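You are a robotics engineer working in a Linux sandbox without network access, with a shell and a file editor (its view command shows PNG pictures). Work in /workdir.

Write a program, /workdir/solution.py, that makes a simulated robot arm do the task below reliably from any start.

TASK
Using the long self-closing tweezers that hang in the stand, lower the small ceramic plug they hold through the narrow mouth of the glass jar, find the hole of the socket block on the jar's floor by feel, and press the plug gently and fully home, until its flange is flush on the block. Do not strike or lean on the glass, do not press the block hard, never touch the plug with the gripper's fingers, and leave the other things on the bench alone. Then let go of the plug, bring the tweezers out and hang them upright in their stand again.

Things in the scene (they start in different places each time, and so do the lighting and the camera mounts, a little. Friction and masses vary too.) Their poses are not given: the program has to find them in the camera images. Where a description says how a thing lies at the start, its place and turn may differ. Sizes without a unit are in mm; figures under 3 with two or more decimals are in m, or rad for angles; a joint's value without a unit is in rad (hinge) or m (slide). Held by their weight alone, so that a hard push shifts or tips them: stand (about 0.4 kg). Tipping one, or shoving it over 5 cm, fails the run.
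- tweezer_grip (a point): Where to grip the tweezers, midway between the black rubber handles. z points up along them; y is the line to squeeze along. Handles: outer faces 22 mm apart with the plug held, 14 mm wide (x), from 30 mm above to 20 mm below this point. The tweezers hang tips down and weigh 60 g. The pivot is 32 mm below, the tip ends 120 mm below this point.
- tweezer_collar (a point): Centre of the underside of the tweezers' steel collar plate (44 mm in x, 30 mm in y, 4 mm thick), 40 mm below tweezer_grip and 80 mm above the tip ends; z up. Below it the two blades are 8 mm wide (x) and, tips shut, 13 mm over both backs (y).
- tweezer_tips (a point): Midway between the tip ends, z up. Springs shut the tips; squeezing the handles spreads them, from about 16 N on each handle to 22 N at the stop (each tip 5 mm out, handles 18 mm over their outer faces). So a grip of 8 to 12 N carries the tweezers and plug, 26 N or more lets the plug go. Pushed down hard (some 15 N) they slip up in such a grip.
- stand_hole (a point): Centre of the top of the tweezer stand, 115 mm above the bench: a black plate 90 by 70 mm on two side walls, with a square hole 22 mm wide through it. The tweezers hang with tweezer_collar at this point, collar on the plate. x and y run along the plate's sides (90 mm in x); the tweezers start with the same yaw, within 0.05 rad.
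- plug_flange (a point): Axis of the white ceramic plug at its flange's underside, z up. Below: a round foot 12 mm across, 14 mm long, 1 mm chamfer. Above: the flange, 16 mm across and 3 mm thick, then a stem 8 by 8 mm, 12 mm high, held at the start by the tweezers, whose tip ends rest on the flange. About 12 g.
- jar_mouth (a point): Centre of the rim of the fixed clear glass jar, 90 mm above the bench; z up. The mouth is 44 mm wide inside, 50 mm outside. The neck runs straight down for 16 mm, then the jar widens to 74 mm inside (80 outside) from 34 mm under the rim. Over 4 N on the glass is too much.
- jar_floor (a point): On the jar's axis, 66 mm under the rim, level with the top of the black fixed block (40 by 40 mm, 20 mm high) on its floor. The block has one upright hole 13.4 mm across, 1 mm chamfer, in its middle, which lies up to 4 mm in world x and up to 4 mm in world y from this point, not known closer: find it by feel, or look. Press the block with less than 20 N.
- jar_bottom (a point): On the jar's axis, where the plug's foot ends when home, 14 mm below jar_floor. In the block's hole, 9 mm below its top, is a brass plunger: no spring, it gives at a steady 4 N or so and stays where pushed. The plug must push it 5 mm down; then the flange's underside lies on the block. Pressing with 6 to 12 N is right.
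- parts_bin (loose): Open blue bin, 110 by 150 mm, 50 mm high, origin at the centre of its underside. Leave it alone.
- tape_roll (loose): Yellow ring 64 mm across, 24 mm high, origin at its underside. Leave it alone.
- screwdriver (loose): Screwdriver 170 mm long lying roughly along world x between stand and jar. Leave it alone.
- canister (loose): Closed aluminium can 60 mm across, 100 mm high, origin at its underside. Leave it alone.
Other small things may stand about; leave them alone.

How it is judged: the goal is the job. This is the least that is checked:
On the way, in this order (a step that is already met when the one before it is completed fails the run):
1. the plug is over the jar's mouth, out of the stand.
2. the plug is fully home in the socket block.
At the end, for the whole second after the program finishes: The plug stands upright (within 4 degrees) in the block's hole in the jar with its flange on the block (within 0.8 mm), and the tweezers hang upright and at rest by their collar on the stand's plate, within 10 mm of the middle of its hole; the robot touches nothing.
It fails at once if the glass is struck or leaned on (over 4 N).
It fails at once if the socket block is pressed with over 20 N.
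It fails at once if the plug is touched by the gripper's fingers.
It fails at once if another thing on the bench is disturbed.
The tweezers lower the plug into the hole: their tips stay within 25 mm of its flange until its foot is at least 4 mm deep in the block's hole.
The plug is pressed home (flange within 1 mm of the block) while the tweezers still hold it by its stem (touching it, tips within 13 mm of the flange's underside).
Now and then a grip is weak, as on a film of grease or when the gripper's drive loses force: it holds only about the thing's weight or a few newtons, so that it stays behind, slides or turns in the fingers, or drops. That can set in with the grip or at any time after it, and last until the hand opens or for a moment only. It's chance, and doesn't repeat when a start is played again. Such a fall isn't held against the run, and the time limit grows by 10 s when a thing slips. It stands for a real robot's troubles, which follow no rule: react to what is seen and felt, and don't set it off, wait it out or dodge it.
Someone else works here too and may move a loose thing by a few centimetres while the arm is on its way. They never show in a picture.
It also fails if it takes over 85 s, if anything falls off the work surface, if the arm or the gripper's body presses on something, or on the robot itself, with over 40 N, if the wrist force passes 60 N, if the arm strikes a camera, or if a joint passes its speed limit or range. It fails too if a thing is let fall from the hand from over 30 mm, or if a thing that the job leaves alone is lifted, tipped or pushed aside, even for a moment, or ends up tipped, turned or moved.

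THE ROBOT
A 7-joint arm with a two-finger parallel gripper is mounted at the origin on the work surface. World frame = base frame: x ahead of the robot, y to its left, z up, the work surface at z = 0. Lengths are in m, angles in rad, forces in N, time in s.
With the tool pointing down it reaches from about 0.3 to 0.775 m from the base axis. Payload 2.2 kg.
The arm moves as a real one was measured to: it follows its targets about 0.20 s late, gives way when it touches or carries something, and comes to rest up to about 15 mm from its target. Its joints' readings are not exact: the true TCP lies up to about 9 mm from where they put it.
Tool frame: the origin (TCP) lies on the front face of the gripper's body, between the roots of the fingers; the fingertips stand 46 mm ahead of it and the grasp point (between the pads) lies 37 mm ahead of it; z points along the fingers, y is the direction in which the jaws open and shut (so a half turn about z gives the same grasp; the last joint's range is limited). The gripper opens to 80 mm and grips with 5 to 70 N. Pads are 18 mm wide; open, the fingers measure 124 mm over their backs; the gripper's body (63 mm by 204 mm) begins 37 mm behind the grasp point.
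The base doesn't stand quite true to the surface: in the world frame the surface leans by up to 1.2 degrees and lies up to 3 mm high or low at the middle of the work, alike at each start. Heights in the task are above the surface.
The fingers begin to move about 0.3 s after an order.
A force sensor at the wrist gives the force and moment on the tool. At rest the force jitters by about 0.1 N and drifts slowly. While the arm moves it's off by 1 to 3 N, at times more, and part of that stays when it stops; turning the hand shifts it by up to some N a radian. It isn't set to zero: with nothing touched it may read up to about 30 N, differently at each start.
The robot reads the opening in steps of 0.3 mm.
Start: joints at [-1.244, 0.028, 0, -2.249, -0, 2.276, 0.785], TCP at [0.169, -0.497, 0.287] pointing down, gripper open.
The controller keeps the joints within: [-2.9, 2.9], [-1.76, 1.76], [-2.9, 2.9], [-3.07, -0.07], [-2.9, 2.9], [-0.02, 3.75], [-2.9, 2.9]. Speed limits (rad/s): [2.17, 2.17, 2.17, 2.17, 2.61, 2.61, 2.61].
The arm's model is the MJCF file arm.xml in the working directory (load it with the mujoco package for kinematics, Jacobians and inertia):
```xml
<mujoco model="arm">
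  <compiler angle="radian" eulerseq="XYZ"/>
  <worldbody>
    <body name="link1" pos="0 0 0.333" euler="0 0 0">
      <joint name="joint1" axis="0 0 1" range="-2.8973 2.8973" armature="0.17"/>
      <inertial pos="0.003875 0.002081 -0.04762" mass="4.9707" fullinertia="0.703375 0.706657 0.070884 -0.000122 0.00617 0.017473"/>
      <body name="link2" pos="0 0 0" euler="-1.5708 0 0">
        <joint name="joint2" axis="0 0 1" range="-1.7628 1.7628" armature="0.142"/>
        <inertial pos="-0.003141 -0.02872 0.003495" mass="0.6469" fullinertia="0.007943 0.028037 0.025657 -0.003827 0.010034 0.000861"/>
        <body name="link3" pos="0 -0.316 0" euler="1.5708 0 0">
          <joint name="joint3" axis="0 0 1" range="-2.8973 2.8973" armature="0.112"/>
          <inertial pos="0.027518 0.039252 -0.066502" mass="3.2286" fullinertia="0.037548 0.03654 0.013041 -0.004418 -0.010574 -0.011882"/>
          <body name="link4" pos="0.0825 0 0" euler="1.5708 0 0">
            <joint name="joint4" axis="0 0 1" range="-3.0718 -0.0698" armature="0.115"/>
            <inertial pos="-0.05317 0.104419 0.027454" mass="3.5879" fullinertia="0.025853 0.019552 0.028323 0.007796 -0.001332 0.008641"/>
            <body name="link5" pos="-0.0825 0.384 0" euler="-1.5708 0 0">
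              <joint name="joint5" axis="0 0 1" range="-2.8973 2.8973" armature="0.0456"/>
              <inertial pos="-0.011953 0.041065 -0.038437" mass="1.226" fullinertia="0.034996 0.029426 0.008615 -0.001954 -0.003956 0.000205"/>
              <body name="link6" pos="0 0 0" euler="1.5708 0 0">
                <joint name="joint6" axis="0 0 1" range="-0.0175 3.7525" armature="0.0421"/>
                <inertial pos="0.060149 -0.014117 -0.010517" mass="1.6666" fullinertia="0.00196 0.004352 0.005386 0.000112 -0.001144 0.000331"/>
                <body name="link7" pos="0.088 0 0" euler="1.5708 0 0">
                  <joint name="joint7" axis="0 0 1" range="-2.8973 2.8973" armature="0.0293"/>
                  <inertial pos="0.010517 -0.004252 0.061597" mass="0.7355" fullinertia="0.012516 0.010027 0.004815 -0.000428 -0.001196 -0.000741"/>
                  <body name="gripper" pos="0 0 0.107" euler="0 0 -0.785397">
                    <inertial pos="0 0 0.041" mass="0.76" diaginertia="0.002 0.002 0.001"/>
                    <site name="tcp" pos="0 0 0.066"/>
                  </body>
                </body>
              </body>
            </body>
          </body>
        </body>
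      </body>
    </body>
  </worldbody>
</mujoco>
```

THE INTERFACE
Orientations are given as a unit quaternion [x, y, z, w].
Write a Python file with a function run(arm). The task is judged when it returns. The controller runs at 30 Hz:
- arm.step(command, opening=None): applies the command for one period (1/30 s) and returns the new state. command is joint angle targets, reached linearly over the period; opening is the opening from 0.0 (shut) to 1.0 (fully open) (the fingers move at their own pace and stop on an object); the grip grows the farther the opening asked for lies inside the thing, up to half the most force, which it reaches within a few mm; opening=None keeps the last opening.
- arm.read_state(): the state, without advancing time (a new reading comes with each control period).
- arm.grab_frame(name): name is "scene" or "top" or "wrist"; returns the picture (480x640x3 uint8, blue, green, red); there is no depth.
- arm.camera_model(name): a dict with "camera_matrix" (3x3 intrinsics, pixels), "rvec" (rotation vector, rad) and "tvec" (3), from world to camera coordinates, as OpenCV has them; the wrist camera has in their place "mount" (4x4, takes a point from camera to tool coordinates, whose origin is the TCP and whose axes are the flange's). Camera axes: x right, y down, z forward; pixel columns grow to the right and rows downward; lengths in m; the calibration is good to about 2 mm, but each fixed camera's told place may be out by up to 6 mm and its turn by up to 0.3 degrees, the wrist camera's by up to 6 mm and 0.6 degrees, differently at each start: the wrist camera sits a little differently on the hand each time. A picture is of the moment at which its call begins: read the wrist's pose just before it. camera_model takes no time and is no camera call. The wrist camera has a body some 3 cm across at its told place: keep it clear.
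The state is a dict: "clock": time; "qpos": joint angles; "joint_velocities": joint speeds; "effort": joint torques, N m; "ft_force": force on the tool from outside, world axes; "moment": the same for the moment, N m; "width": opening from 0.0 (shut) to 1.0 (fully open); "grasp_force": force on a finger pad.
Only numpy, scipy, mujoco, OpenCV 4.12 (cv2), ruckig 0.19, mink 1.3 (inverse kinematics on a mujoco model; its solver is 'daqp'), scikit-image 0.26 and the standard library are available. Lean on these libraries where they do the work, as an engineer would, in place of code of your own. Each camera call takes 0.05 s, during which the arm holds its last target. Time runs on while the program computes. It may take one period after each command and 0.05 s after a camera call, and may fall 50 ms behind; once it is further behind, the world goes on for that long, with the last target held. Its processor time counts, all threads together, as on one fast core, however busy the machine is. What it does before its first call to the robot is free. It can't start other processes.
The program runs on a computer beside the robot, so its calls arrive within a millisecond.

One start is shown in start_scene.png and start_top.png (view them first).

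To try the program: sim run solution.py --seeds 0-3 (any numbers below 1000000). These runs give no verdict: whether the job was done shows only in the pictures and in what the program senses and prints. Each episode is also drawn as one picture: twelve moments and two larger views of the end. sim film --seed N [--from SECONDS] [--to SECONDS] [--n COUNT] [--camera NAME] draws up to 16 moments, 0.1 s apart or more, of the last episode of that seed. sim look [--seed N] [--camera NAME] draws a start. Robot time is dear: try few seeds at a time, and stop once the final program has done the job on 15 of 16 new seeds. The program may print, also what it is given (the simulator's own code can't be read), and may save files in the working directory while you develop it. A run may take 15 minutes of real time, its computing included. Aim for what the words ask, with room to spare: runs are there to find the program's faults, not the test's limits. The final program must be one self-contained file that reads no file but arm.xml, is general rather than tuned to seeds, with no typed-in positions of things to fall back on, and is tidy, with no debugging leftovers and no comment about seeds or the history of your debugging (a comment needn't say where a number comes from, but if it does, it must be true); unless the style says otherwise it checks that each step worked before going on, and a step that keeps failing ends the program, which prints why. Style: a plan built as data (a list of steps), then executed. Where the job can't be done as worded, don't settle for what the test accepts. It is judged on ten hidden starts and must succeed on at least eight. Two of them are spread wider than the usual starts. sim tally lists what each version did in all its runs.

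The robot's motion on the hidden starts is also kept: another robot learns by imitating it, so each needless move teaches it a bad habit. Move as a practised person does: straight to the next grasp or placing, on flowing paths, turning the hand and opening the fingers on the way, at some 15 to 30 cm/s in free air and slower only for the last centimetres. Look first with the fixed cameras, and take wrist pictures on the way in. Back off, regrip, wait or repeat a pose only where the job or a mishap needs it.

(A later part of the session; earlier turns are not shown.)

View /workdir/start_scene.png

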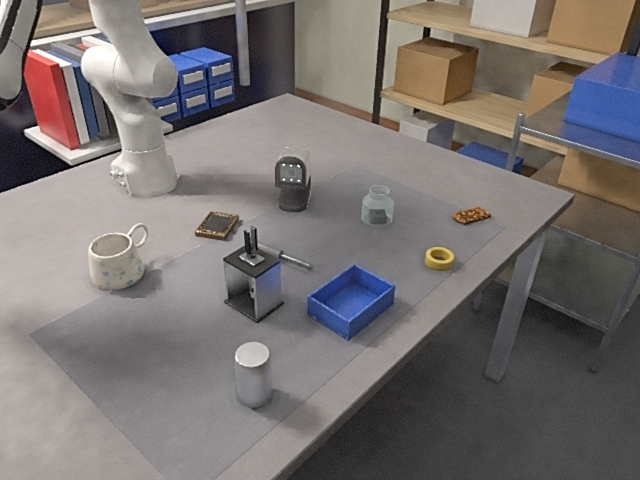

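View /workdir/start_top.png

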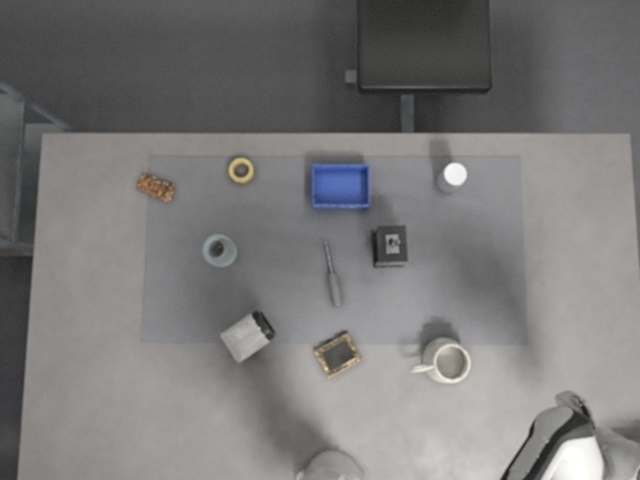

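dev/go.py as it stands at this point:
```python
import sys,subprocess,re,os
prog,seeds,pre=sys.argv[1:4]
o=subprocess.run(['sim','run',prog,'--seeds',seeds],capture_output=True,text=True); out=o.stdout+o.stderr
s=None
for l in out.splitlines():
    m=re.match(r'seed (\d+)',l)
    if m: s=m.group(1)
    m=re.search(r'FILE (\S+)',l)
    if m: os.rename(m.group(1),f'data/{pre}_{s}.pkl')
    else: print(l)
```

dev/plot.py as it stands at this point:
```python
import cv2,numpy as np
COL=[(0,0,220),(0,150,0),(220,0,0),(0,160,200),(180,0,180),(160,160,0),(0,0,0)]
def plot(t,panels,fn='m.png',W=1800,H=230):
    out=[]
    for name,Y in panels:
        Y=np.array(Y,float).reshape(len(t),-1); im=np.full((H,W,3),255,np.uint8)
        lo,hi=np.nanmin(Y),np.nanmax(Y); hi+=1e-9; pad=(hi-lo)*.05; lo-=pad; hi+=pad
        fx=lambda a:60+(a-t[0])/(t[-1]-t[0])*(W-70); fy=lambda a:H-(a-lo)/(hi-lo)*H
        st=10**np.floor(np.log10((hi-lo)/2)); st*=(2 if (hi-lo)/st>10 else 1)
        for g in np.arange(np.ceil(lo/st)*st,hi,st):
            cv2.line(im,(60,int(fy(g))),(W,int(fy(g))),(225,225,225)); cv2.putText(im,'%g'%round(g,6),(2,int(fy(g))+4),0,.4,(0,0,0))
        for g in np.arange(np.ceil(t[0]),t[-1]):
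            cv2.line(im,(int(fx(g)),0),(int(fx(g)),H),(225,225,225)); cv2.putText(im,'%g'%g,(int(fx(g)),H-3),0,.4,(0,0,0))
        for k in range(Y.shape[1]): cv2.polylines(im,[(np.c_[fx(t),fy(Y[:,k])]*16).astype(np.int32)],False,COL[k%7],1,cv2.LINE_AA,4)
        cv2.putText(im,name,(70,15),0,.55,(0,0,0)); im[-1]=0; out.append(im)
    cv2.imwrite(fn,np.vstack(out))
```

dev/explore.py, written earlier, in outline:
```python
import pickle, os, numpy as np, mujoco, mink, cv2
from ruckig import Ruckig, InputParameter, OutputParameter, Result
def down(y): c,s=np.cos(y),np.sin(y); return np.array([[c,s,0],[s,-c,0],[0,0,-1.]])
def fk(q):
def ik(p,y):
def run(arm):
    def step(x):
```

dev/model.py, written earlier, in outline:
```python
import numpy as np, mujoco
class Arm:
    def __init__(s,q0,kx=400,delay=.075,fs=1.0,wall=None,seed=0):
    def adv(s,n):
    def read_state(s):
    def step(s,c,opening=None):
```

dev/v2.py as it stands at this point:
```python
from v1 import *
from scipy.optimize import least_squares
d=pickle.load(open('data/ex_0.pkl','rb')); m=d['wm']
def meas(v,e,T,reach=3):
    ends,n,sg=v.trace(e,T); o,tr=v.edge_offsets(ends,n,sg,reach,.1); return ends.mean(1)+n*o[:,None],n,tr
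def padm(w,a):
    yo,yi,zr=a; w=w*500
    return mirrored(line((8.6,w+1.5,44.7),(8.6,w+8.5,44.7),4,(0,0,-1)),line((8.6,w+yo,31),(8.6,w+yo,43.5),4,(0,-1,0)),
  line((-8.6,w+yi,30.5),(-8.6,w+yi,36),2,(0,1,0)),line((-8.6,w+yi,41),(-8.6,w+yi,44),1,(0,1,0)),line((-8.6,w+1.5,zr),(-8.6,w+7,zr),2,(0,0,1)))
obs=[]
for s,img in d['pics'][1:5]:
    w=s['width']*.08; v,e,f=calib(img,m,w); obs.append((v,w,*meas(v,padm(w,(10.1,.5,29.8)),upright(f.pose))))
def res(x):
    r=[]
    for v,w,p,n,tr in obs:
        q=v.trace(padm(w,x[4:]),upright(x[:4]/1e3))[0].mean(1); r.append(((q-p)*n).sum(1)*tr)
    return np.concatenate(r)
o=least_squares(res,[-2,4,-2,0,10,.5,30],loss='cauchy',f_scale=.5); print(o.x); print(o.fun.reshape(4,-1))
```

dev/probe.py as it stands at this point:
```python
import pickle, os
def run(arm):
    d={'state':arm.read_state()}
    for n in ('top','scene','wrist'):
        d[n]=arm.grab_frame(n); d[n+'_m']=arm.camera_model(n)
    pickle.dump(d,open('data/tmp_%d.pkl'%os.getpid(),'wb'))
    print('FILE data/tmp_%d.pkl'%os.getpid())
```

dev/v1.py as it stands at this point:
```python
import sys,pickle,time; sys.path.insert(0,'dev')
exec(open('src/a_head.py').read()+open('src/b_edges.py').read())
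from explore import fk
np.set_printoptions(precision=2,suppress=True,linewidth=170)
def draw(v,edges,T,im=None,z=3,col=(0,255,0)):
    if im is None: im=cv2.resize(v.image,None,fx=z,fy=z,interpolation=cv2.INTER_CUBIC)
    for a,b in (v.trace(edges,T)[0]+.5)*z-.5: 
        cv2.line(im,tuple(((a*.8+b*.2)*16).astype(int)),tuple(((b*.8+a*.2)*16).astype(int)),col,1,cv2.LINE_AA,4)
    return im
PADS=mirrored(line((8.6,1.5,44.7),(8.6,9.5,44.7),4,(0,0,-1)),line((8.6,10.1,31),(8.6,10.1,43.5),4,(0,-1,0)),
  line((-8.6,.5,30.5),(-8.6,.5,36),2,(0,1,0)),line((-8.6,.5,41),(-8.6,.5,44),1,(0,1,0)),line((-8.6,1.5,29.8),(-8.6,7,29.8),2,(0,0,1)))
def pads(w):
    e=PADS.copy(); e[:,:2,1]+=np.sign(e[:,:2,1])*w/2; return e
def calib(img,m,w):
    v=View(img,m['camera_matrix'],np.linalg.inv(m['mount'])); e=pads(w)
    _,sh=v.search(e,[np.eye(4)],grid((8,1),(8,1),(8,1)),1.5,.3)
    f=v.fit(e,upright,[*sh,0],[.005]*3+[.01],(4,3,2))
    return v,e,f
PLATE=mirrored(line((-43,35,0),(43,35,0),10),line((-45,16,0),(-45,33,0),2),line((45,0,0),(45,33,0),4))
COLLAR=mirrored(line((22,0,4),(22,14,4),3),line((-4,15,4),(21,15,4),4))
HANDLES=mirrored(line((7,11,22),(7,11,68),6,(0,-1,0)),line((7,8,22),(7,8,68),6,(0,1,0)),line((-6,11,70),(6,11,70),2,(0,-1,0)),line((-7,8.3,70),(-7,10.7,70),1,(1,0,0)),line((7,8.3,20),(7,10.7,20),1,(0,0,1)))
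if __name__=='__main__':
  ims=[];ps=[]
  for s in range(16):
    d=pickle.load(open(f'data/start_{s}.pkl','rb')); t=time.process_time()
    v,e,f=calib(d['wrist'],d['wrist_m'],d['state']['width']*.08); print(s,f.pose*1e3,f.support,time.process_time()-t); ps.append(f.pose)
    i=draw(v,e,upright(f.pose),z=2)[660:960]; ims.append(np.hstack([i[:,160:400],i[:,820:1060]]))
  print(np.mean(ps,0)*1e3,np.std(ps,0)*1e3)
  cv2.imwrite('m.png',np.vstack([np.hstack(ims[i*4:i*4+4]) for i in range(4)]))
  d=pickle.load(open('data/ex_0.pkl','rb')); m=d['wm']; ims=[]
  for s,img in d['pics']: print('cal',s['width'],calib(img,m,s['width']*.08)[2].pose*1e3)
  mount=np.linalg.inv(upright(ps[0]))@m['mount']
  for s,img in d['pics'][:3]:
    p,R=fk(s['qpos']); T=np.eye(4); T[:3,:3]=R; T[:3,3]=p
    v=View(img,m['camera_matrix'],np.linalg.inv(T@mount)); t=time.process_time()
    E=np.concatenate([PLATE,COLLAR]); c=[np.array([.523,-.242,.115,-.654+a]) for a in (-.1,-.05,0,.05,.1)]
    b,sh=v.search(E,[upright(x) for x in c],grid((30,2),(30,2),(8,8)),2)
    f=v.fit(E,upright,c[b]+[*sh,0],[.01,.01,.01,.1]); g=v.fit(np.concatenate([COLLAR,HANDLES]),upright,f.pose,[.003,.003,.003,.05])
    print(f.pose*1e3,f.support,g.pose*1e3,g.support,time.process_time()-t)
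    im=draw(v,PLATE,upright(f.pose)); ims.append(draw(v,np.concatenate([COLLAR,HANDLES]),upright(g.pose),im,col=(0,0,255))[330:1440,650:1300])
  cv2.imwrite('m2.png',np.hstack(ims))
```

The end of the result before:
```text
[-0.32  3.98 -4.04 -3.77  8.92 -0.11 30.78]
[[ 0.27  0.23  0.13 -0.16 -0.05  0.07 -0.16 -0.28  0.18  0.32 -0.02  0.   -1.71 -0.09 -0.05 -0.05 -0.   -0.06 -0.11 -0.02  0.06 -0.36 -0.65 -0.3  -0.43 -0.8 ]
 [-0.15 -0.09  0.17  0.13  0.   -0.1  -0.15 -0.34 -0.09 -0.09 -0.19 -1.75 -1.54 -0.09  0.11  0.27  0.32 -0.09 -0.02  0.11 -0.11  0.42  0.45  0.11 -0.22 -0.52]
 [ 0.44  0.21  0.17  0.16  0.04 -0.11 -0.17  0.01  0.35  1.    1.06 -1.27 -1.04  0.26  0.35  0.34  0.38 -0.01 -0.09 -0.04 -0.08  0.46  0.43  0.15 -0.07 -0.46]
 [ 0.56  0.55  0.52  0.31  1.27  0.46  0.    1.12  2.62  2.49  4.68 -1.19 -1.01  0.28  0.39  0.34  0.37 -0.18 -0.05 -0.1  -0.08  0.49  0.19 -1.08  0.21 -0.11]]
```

```bash
cd /workdir; cat > dev/v3.py <<'E'
from v1 import *
d=pickle.load(open('data/ex_0.pkl','rb')); m=d['wm']
def test(img,a,b):
    v=View(img,m['camera_matrix'],np.eye(4)); P=np.linspace(a,b,25); ends=np.stack([P[:-1],P[1:]],1).astype(float); n=(P[1]-P[0])[::-1]*(1,-1); n/=np.linalg.norm(n)
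    o,tr=v.edge_offsets(ends,np.tile(n,(24,1)),np.zeros(24),7,.1); x=np.linspace(-1,1,24); print(o,tr)
test(d['pics'][3][1],(2,140),(85,425)); test(d['pics'][3][1],(90,431),(640,419)); test(d['pics'][0][1],(170,476),(640,182))
img=pickle.load(open('data/start_0.pkl','rb'))['wrist']; test(img,(568,0),(513,250))
E
python dev/v3.py
```

```text
[ 4.3   1.83  0.31 -0.74 -0.81  0.82  1.8  -6.68 -6.41 -6.04 -5.82 -5.6  -5.16 -4.81 -4.38 -3.83 -3.54 -3.24 -2.89 -2.58 -2.27 -1.83 -1.46 -1.21] [0.11 0.11 0.05 0.2  0.21 0.09 0.12 0.97 0.98 0.98 0.97 0.96 0.97 0.97 0.97 0.98 0.98 0.98 0.97 0.97 0.97 0.98 0.96 0.94]
[-0.12 -0.02  0.07 -2.64 -2.24  4.44  0.4   0.69 -0.08  1.82  1.71  0.02  0.59 -0.68  2.69  0.26  0.09  0.08  0.15  1.88 -0.51 -3.    0.43  0.2 ] [0.96 0.96 0.94 0.61 0.21 0.75 0.79 0.91 0.95 0.9  0.96 0.87 0.74 0.23 0.16 0.94 0.96 0.94 0.91 0.9  0.92 0.93 0.87 0.95]
[ 4.44  4.4   4.42  4.31  0.1   2.34 -3.46  4.11  4.06  3.96  4.07  4.02  3.96  3.97 -1.17 -1.17  3.34  3.63  3.63  3.73  3.62  3.57  3.63  3.45] [0.98 0.98 0.98 0.96 0.92 0.95 0.86 0.93 0.96 0.95 0.95 0.94 0.95 0.92 0.26 0.26 0.77 0.95 0.94 0.95 0.94 0.94 0.94 0.94]
[-1.89 -1.85 -1.7  -1.63 -1.57 -1.58 -1.58 -1.59 -1.43 -1.62 -1.71 -1.52 -1.45 -1.39 -1.31 -1.37 -1.37 -1.33 -1.25 -1.18 -1.24 -1.08 -1.18 -1.09] [0.98 0.97 0.98 0.98 0.98 0.98 0.98 0.98 0.98 0.98 0.98 0.98 0.98 0.98 0.98 0.98 0.98 0.98 0.98 0.98 0.98 0.98 0.98 0.98]
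```

```bash
cd /workdir; cat > src/c_motion.py <<'E'
# ---------------------------------------------------------------------------------------------
# Moving the arm
# ---------------------------------------------------------------------------------------------

class Axes:
    """Jerk-limited motion of one or two coordinates towards a goal that may change any time."""

    def __init__(self, position, acceleration, jerk):
        size = len(position)
        self.planner = ruckig.Ruckig(size)
        self.request = ruckig.InputParameter(size)
        self.request.synchronization = ruckig.Synchronization.Phase
        self.request.max_acceleration = [acceleration] * size
        self.request.max_jerk = [jerk] * size
        self.trajectory = ruckig.Trajectory(size)
        self.reset(0.0, position)

    def reset(self, now, position):
        rest = [0.0] * len(position)
        self._plan(now, (list(position), rest, rest), position, 1.0)

    def aim(self, now, goal, speed):
        self._plan(now, self.trajectory.at_time(now - self.since), np.atleast_1d(goal), speed)

    def _plan(self, now, state, goal, speed):
        request = self.request
        request.current_position, request.current_velocity, request.current_acceleration = state
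        request.target_position = list(goal)
        way = np.abs(np.subtract(goal, state[0]))
        request.max_velocity = [speed * max(way.max() / (np.linalg.norm(way) + 1e-9), 0.7)] * len(way)
        self.planner.calculate(request, self.trajectory)
        self.goal, self.since = np.array(goal, float), now

    def at(self, time):
        return np.array(self.trajectory.at_time(max(time - self.since, 0.0))[0])

    def time_left(self, now):
        return self.since + self.trajectory.duration - now


class Hand:
    """Keeps the downward-pointing hand on its reference (x, y, z, yaw).

    The arm is a soft impedance with much joint friction.  Its targets are therefore set ahead of
    the reference by the torque that damping, inertia and friction will take, plus feedback.  The
    arm's constants below were identified from its reported torques.
    """

    JOINT_STIFFNESS = np.diag([40, 30, 50, 25, 35, 25, 10])
    JOINT_DAMPING = np.diag([4, 6, 5, 5, 3, 2, 1])
    FLANGE_STIFFNESS = np.diag([400, 400, 400, 15, 15, 15])
    FLANGE_DAMPING = np.diag([37, 37, 37, 2, 2, 2])
    FRICTION = np.array([0.8, 1.1, 0.55, 0.9, 1.2, 0.62, 0.41])
    DELAY = 0.075
    BASE_CLEARANCE = 0.33       # paths bend round the base inside this radius

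    def __init__(self):
        self.model = mujoco.MjModel.from_xml_path("arm.xml")
        self.data = mujoco.MjData(self.model)
        self.configuration = mink.Configuration(self.model)
        self.reach = mink.FrameTask("tcp", "site", 1.0, 0.5)
        self.elbow_up = mink.PostureTask(self.model, np.eye(7)[2])
        self.elbow_up.set_target(np.zeros(7))

    def connect(self, arm):
        self.arm = arm
        self.sense(arm.read_state())
        joints = np.array(self.state["qpos"])
        self.configuration.update(joints)
        self.xy = Axes(self.pose[:2, 3], 0.7, 4.0)
        self.z = Axes(self.pose[2:3, 3], 0.8, 6.0)
        self.yaw = Axes([np.arctan2(self.pose[1, 0], self.pose[0, 0])], 3.0, 15.0)
        self.past = deque([(self.now, joints, np.zeros(7))], maxlen=8)
        self.bias = np.zeros(7)
        self.opening = FULL_OPENING
        self.push = 0.0
        self.forces = deque([self.state["ft_force"]], maxlen=12)
        self.tare()

    def sense(self, state):
        self.state, self.now = state, state["clock"]
        self.data.qpos[:] = state["qpos"]
        mujoco.mj_kinematics(self.model, self.data)
        self.pose = transform(self.data.site("tcp").xpos)
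        self.pose[:3, :3] = self.data.site("tcp").xmat.reshape(3, 3)

    @property
    def position(self):
        return self.pose[:3, 3]

    @property
    def width(self):
        return self.state["width"] * FULL_OPENING

    @property
    def grip(self):
        return self.state["grasp_force"]

    @property
    def force(self):
        """Force on the tool since the last tare, lightly smoothed."""
        return np.mean(list(self.forces)[-2:], axis=0) - self.zero

    def tare(self):
        self.zero = np.median(self.forces, axis=0)

    def aim(self, axes, goal, speed):
        axes.aim(self.now, goal, speed)

    def reference(self, time):
        xy = self.xy.at(time)
        radius = np.linalg.norm(xy)
        if radius < self.BASE_CLEARANCE:
            xy *= (self.BASE_CLEARANCE - 0.03 * np.tanh((self.BASE_CLEARANCE - radius) / 0.03)) / radius
        return np.r_[xy, self.z.at(time), self.yaw.at(time)]

    def solve_joints(self, point):
        rotation = mink.SO3.from_z_radians(point[3]) @ mink.SO3.from_x_radians(np.pi)
        self.reach.set_target(mink.SE3.from_rotation_and_translation(rotation, point[:3]))
        for _ in range(2):
            change = mink.solve_ik(self.configuration, [self.reach, self.elbow_up], 1.0, "daqp", 1e-8)
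            self.configuration.integrate_inplace(change, 1.0)
        return self.configuration.q

    def tick(self):
        """One control period."""
        self.sense(self.arm.read_state())
        before, point, after = (self.reference(self.now + k * PERIOD) for k in range(3))
        joints = self.solve_joints(point)

        self.data.qpos[:] = joints
        mujoco.mj_forward(self.model, self.data)
        jacobian = np.zeros((6, 7))
        mujoco.mj_jacBody(self.model, self.data, jacobian[:3], jacobian[3:],
                          self.model.body("gripper").id)
        to_joints = np.linalg.inv(np.r_[jacobian, np.eye(7)[2:3]])[:, [0, 1, 2, 5]]
        speed = to_joints @ (after - before) / (2 * PERIOD)
        inertia = np.zeros(7)
        mujoco.mj_mulM(self.model, self.data, inertia,
                       to_joints @ (after - 2 * point + before) / PERIOD ** 2)
        stiffness = self.JOINT_STIFFNESS + jacobian.T @ self.FLANGE_STIFFNESS @ jacobian
        damping = self.JOINT_DAMPING + jacobian.T @ self.FLANGE_DAMPING @ jacobian

        times, *history = zip(*self.past)
        due, due_speed = (np.array([np.interp(self.now - self.DELAY, times, column)
                                    for column in np.transpose(rows)]) for rows in history)
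        error = due - self.state["qpos"]
        speed_error = due_speed - self.state["joint_velocities"]
        self.past.append((self.now + PERIOD, joints, speed))

        self.bias += 3.0 * PERIOD * stiffness @ np.clip(error, -0.01, 0.01)
        self.bias = np.clip(self.bias, -2.5, 2.5)
        sliding = np.clip(speed / 0.004, -1, 1) + (error + 0.02 * speed_error) / 0.008
        torque = (damping @ speed + inertia + 0.9 * self.FRICTION * np.clip(sliding, -1, 1)
                  + self.bias - self.push * jacobian[2])
        target = joints + 0.7 * error + 0.02 * speed_error + np.linalg.solve(stiffness, torque)
        self.sense(self.arm.step(target, float(np.clip(self.opening / FULL_OPENING, 0, 1))))
        self.forces.append(self.state["ft_force"])


E
cat > dev/rec.py <<'E'
import pickle,os,numpy as np,time
class Rec:
    def __init__(s,arm): s.a=arm; s.log=[]; s.pics=[]; s.extra=[]; s.hand=None
    def step(s,c,o=None):
        st=s.a.step(c,o); h=s.hand
        s.log.append((np.array(c),o,st,None if h is None else (h.past[-1][1],h.push,h.zero.copy(),h.bias.copy()))); return st
    def read_state(s): return s.a.read_state()
    def camera_model(s,n): return s.a.camera_model(n)
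    def grab_frame(s,n):
        st=s.a.read_state(); i=s.a.grab_frame(n); s.pics.append((n,st,i)); return i
    def save(s):
        f='data/tmp_%d.pkl'%os.getpid()
        pickle.dump(dict(log=s.log,pics=s.pics,extra=s.extra,cams={n:s.a.camera_model(n) for n in('top','scene','wrist')}),open(f,'wb')); print('FILE',f)
E
cat > dev/ex2.py <<'E'
import sys; sys.path.insert(0,'dev')
exec(''.join(open('src/'+f).read() for f in('a_head.py','b_edges.py','c_motion.py')))
from rec import Rec
def run(arm):
    h=Hand(); arm=Rec(arm); h.connect(arm); arm.hand=h; arm.grab_frame('wrist')
    def wait(extra=0,pic=0):
        k=0
        while max(a.time_left(h.now) for a in (h.xy,h.z,h.yaw))>-extra:
            h.tick(); k+=1
            if pic and k%pic==0: arm.grab_frame('wrist')
    def hold(n):
        for _ in range(n): h.tick()
    try:
        S=np.array([.5265,-.249]); h.opening=.05
        h.aim(h.xy,S,.28); h.aim(h.yaw,-.58,1); h.aim(h.z,.26,.1); wait(0,15)
        h.aim(h.z,.193,.1); h.opening=.035; wait(.1); arm.grab_frame('wrist')
        for o in (23,22,21.5,21,20.5,20,19.5,19):
            h.opening=o*MM; hold(16); print(o,round(h.width*1e3,2),round(h.grip,2))
            if h.grip>9: break
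        arm.grab_frame('wrist'); h.aim(h.z,.315,.12); wait(0,12)
        h.aim(h.xy,[.607,.244],.28); wait(0.2,15); arm.grab_frame('wrist')
        h.aim(h.z,.27,.05); wait(.2); arm.grab_frame('wrist')
    finally: arm.save()
E
python dev/go.py dev/ex2.py 0 ex2
cat > dev/show.py <<'E'
import sys; sys.path.insert(0,'dev')
from plot import *; from explore import fk; import pickle
def show(fn,t0=0,t1=99,out='m.png'):
    d=pickle.load(open(fn,'rb')); L=[l for l in d['log'] if t0<=l[2]['clock']<=t1]
    t=np.array([l[2]['clock'] for l in L]); q=np.array([l[2]['qpos'] for l in L]); r=np.array([l[3][0] for l in L])
    r=np.array([np.interp(t-.075,t,r[:,j]) for j in range(7)]).T
    tip=lambda q:(lambda p,R:p+R[:,2]*.17)(*fk(q))
    P=np.array([tip(a) for a in q]); Rr=np.array([tip(a) for a in r])
    plot(t,[('tip z mm',P[:,2]*1e3),('vel',np.gradient(P,t,axis=0)),('tip err',(P-Rr)*1e3),('F, push',[np.r_[l[2]['ft_force']-l[3][2],l[3][1]] for l in L]),('grip N; width, cmd mm',[(l[2]['grasp_force'],min(l[2]['width']*80,30),min(l[1]*80,30)) for l in L]),('bias',[l[3][3] for l in L])],out,H=210)
    return d
if __name__=='__main__': show(sys.argv[1],*map(float,sys.argv[2:]))
E
python - <<'E'
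import sys; sys.path.insert(0,'dev')
from show import *
d=show('data/ex2_0.pkl'); ims=[p[2] for p in d['pics']]; print(len(ims))
cv2.imwrite('m2.png',np.vstack([np.hstack([ims[k] for k in ks]) for ks in ((4,6,7),(-4,-2,-1))]))
E
```

View /workdir/m.png

View /workdir/m2.png

```text
seed 0: ran (11.8 s)
  peaks (forces smoothed over 0.04 s; joint_speed as a share of its limit): {'wrist_N': 2.03, 'joint_speed': 0.29}
  printed:
    23 23.46 0.0
    22 22.06 1.02
    21.5 21.78 8.69
    21 21.22 15.6
seed 0 drawn, picture: /workdir/pics/film_20_0.png
1 run
14
```

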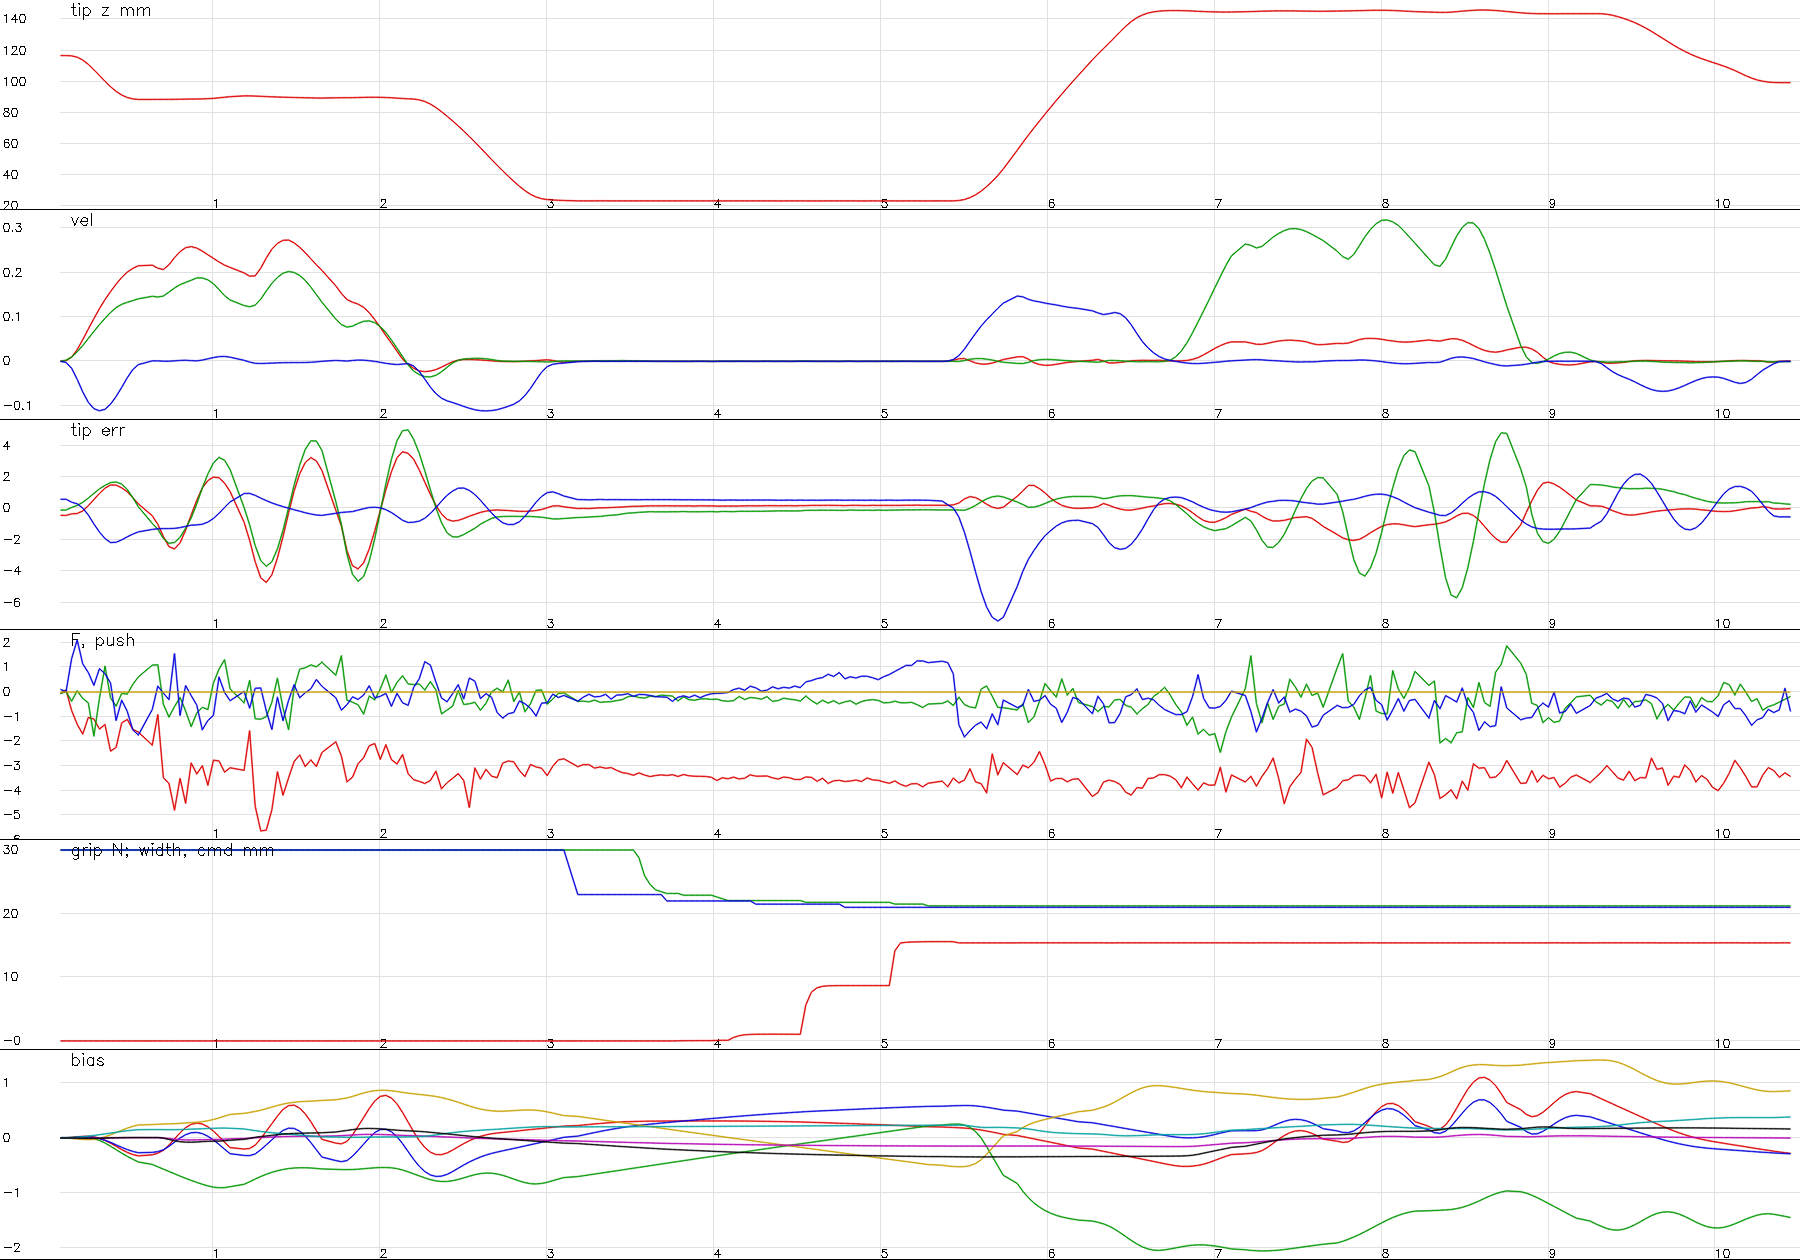

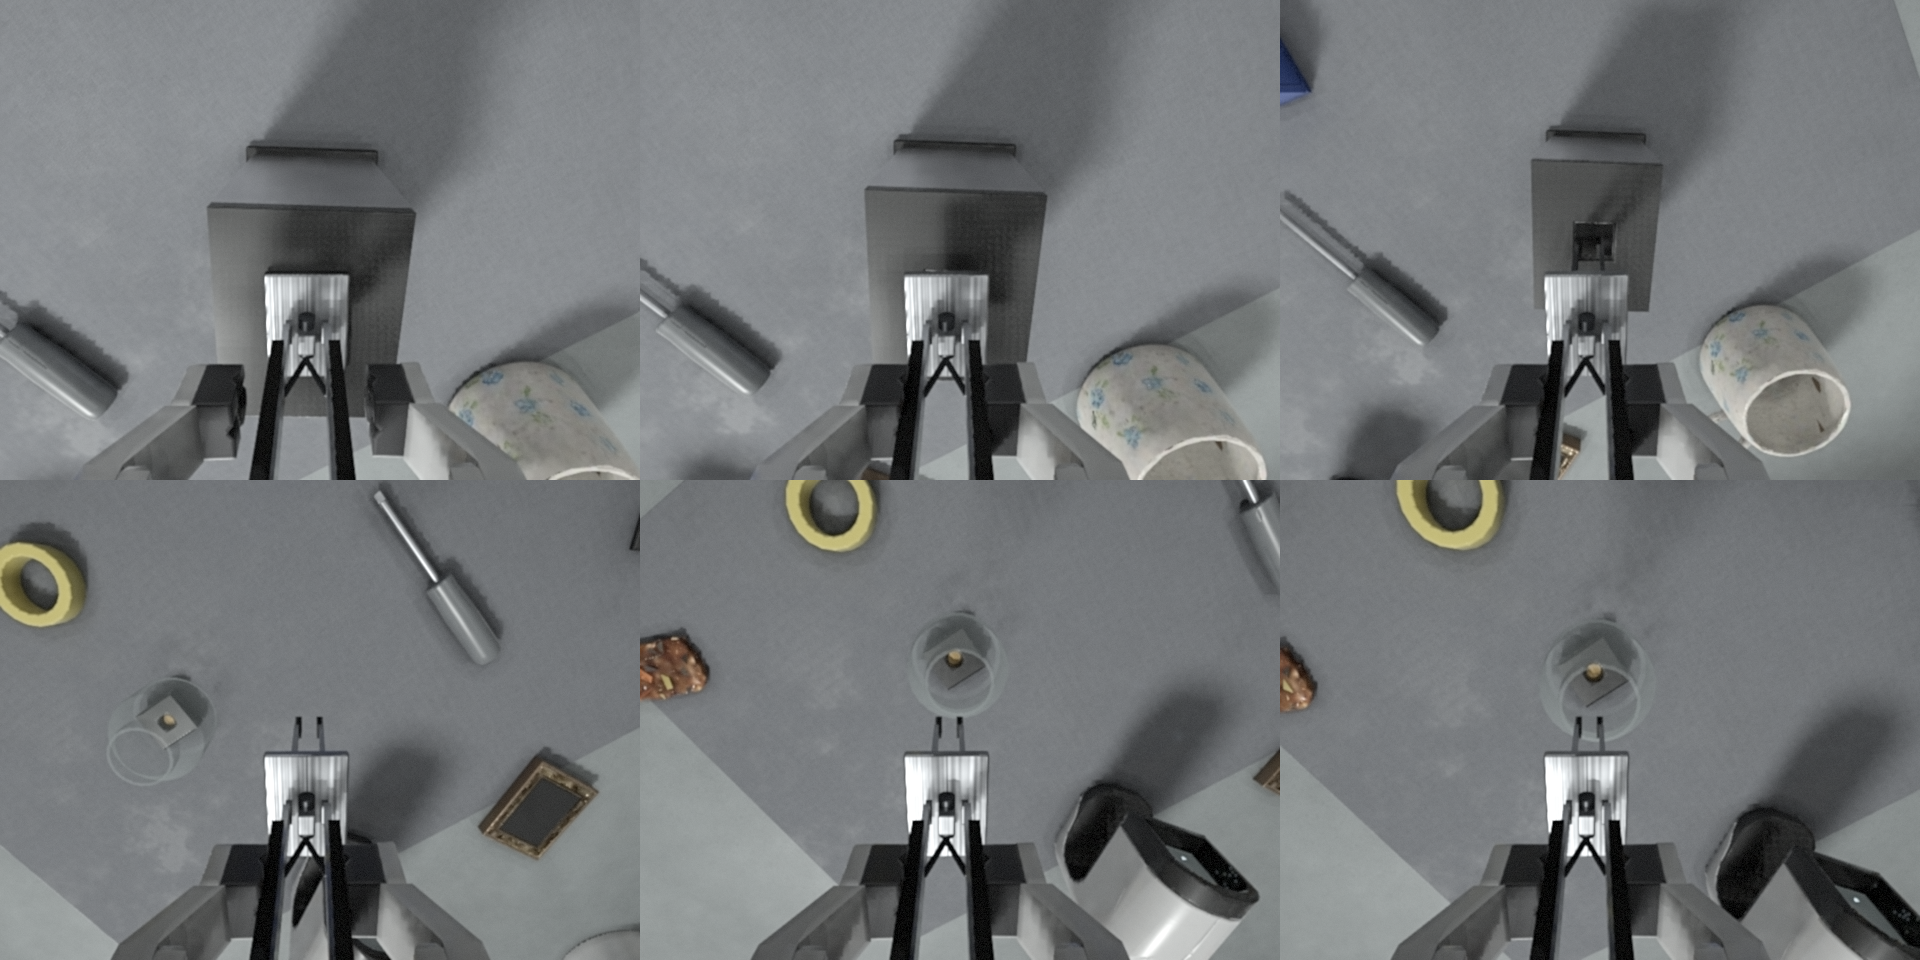

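```bash
cd /workdir; python - <<'E'
s=open('src/c_motion.py').read()
a=s.index('        self.bias += 3.0'); b=s.index('        self.sense(self.arm.step')
s=s[:a]+'''        # The bias is learnt while a joint slides; the nudge frees a stuck one and is then dropped.
        gain, rate_gain, learning, nudging, band = self.GAINS
        sliding = np.clip(speed / 0.004, -1, 1)
        moving = np.abs(sliding)
        pull = PERIOD * stiffness @ np.clip(error, -0.01, 0.01)
        self.bias = np.clip(self.bias + learning * moving * pull, -2.5, 2.5)
        self.nudge = (1 - 0.5 * moving) * self.nudge + nudging * (1 - moving) * pull
        self.nudge = np.clip(self.nudge, -self.FRICTION, self.FRICTION)
        friction = 0.9 * self.FRICTION * np.clip(sliding + error / band, -1, 1)
        torque = (damping @ speed + inertia + friction + self.bias + self.nudge
                  - self.push * jacobian[2])
        target = (joints + lead * speed + gain * error + rate_gain * speed_error
                  + np.linalg.solve(stiffness, torque))
'''+s[b:]
s=s.replace('''    def tick(self):
        """One control period."""''','''    def tick(self, lead=0.0):
        """One control period; `lead` sets the target that many seconds further ahead."""''')
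s=s.replace("        self.bias = np.zeros(7)\n","        self.bias, self.nudge = np.zeros(7), np.zeros(7)\n").replace("    DELAY = 0.075\n","    DELAY = 0.075\n    GAINS = (0.3, 0.04, 2.0, 3.0, 0.006)\n")
open('src/c_motion.py','w').write(s)
E
cat > dev/tune2.py <<'E'
import sys; sys.path.insert(0,'dev')
exec(''.join(open('src/'+f).read() for f in('a_head.py','b_edges.py','c_motion.py')))
from model import Arm
from rec import Rec
from explore import fk
from plot import plot
Q0=np.array([-1.244,0.028,0,-2.249,0,2.276,.785])
def tip(q): p,R=fk(q); return p+R[:,2]*.17
def trial(G,fs,delay,show=False,pic=14):
    h=Hand(); h.GAINS=G; arm=Rec(Arm(Q0,fs=fs,delay=delay)); h.connect(arm); arm.hand=h; W=[]
    def wait(extra,w):
        k=0
        while max(a.time_left(h.now) for a in (h.xy,h.z,h.yaw))>-extra:
            k+=1; W.append(w)
            if k%pic==0: h.tick(.025); arm.grab_frame('w')
            else: h.tick()
    h.aim(h.xy,[.52,-.24],.28); h.aim(h.yaw,-.58,1); h.aim(h.z,.26,.1); wait(-.2,.2)
    h.aim(h.z,.193,.1); h.aim(h.xy,[.523,-.243],.05); wait(1.2,1); h.aim(h.z,.315,.14); wait(-.2,1)
    h.aim(h.xy,[.607,.244],.28); wait(-.2,.2); h.aim(h.z,.22,.09); wait(-.3,.5); h.aim(h.xy,[.605,.246],.05); h.aim(h.z,.19,.025); wait(.5,1)
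    h.aim(h.xy,[.608,.246],.02); wait(.5,.5); h.aim(h.xy,[.608,.243],.02); wait(.5,.5);h.aim(h.z,.3,.14); wait(-.2,1);h.aim(h.xy,[.4,-.1],.28); wait(-.2,.2);h.aim(h.z,.19,.08); wait(.3,1)
    L=arm.log; t=np.array([l[2]['clock'] for l in L]); q=np.array([l[2]['qpos'] for l in L]); r=np.array([l[3][0] for l in L])
    r=np.array([np.interp(t-.075,t,r[:,j]) for j in range(7)]).T; P=np.array([tip(a) for a in q]); E=(P-np.array([tip(a) for a in r]))*1e3
    if show: plot(t,[('err',E),('v',np.gradient(P,t,axis=0)),('b',[l[3][3] for l in L])])
    return np.sqrt(np.mean((E**2*[1,1,.4]).sum(1)*W))+np.sqrt(np.mean(np.gradient(E,t,axis=0)**2))*.15
def cost(lp): G=np.exp(lp); return trial(G,.85,.09)+trial(G,1.15,.075,pic=9)
if __name__=='__main__':
    from multiprocessing import Pool
    mu=np.log([.3,.04,2,3,.006]); sg=np.full(5,.6); rng=np.random.default_rng(0)
    with Pool(4) as p:
        for it in range(6):
            S=mu+sg*rng.normal(size=(28,5)); c=np.array(p.map(cost,S)); b=S[np.argsort(c)[:6]]; mu=b.mean(0); sg=.6*sg+.4*b.std(0); print(np.sort(c)[[0,5]],np.exp(mu).round(4),flush=True)
    print(trial(np.exp(mu),1,.08,True))
E
OMP_NUM_THREADS=1 python dev/tune2.py
python - <<'E'
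import pickle,cv2,numpy as np
d=pickle.load(open('data/ex2_0.pkl','rb')); ims=[p[2] for p in d['pics']]
z=lambda i:cv2.resize(i,None,fx=4,fy=4,interpolation=cv2.INTER_CUBIC)
cv2.imwrite('m2.png',np.hstack([z(ims[k][130:400,235:385]) for k in (7,-3,-1)]))
E
```

View /workdir/m.png

View /workdir/m2.png

```text
[2.94955897 3.12335051] [0.2627 0.0436 3.2154 3.5466 0.0153]
[2.87628665 2.96354832] [0.3619 0.0417 3.8218 3.6006 0.025 ]
[2.8280452  2.89697352] [0.3158 0.044  3.2693 5.9208 0.0255]
[2.815891   2.86265012] [0.3444 0.0438 3.0916 8.9997 0.0246]
[2.79710391 2.84589091] [0.4085 0.0536 3.512  9.482  0.0242]
[2.79694725 2.81289692] [0.3907 0.0575 3.1543 9.4514 0.027 ]
1.0661910124339329
```

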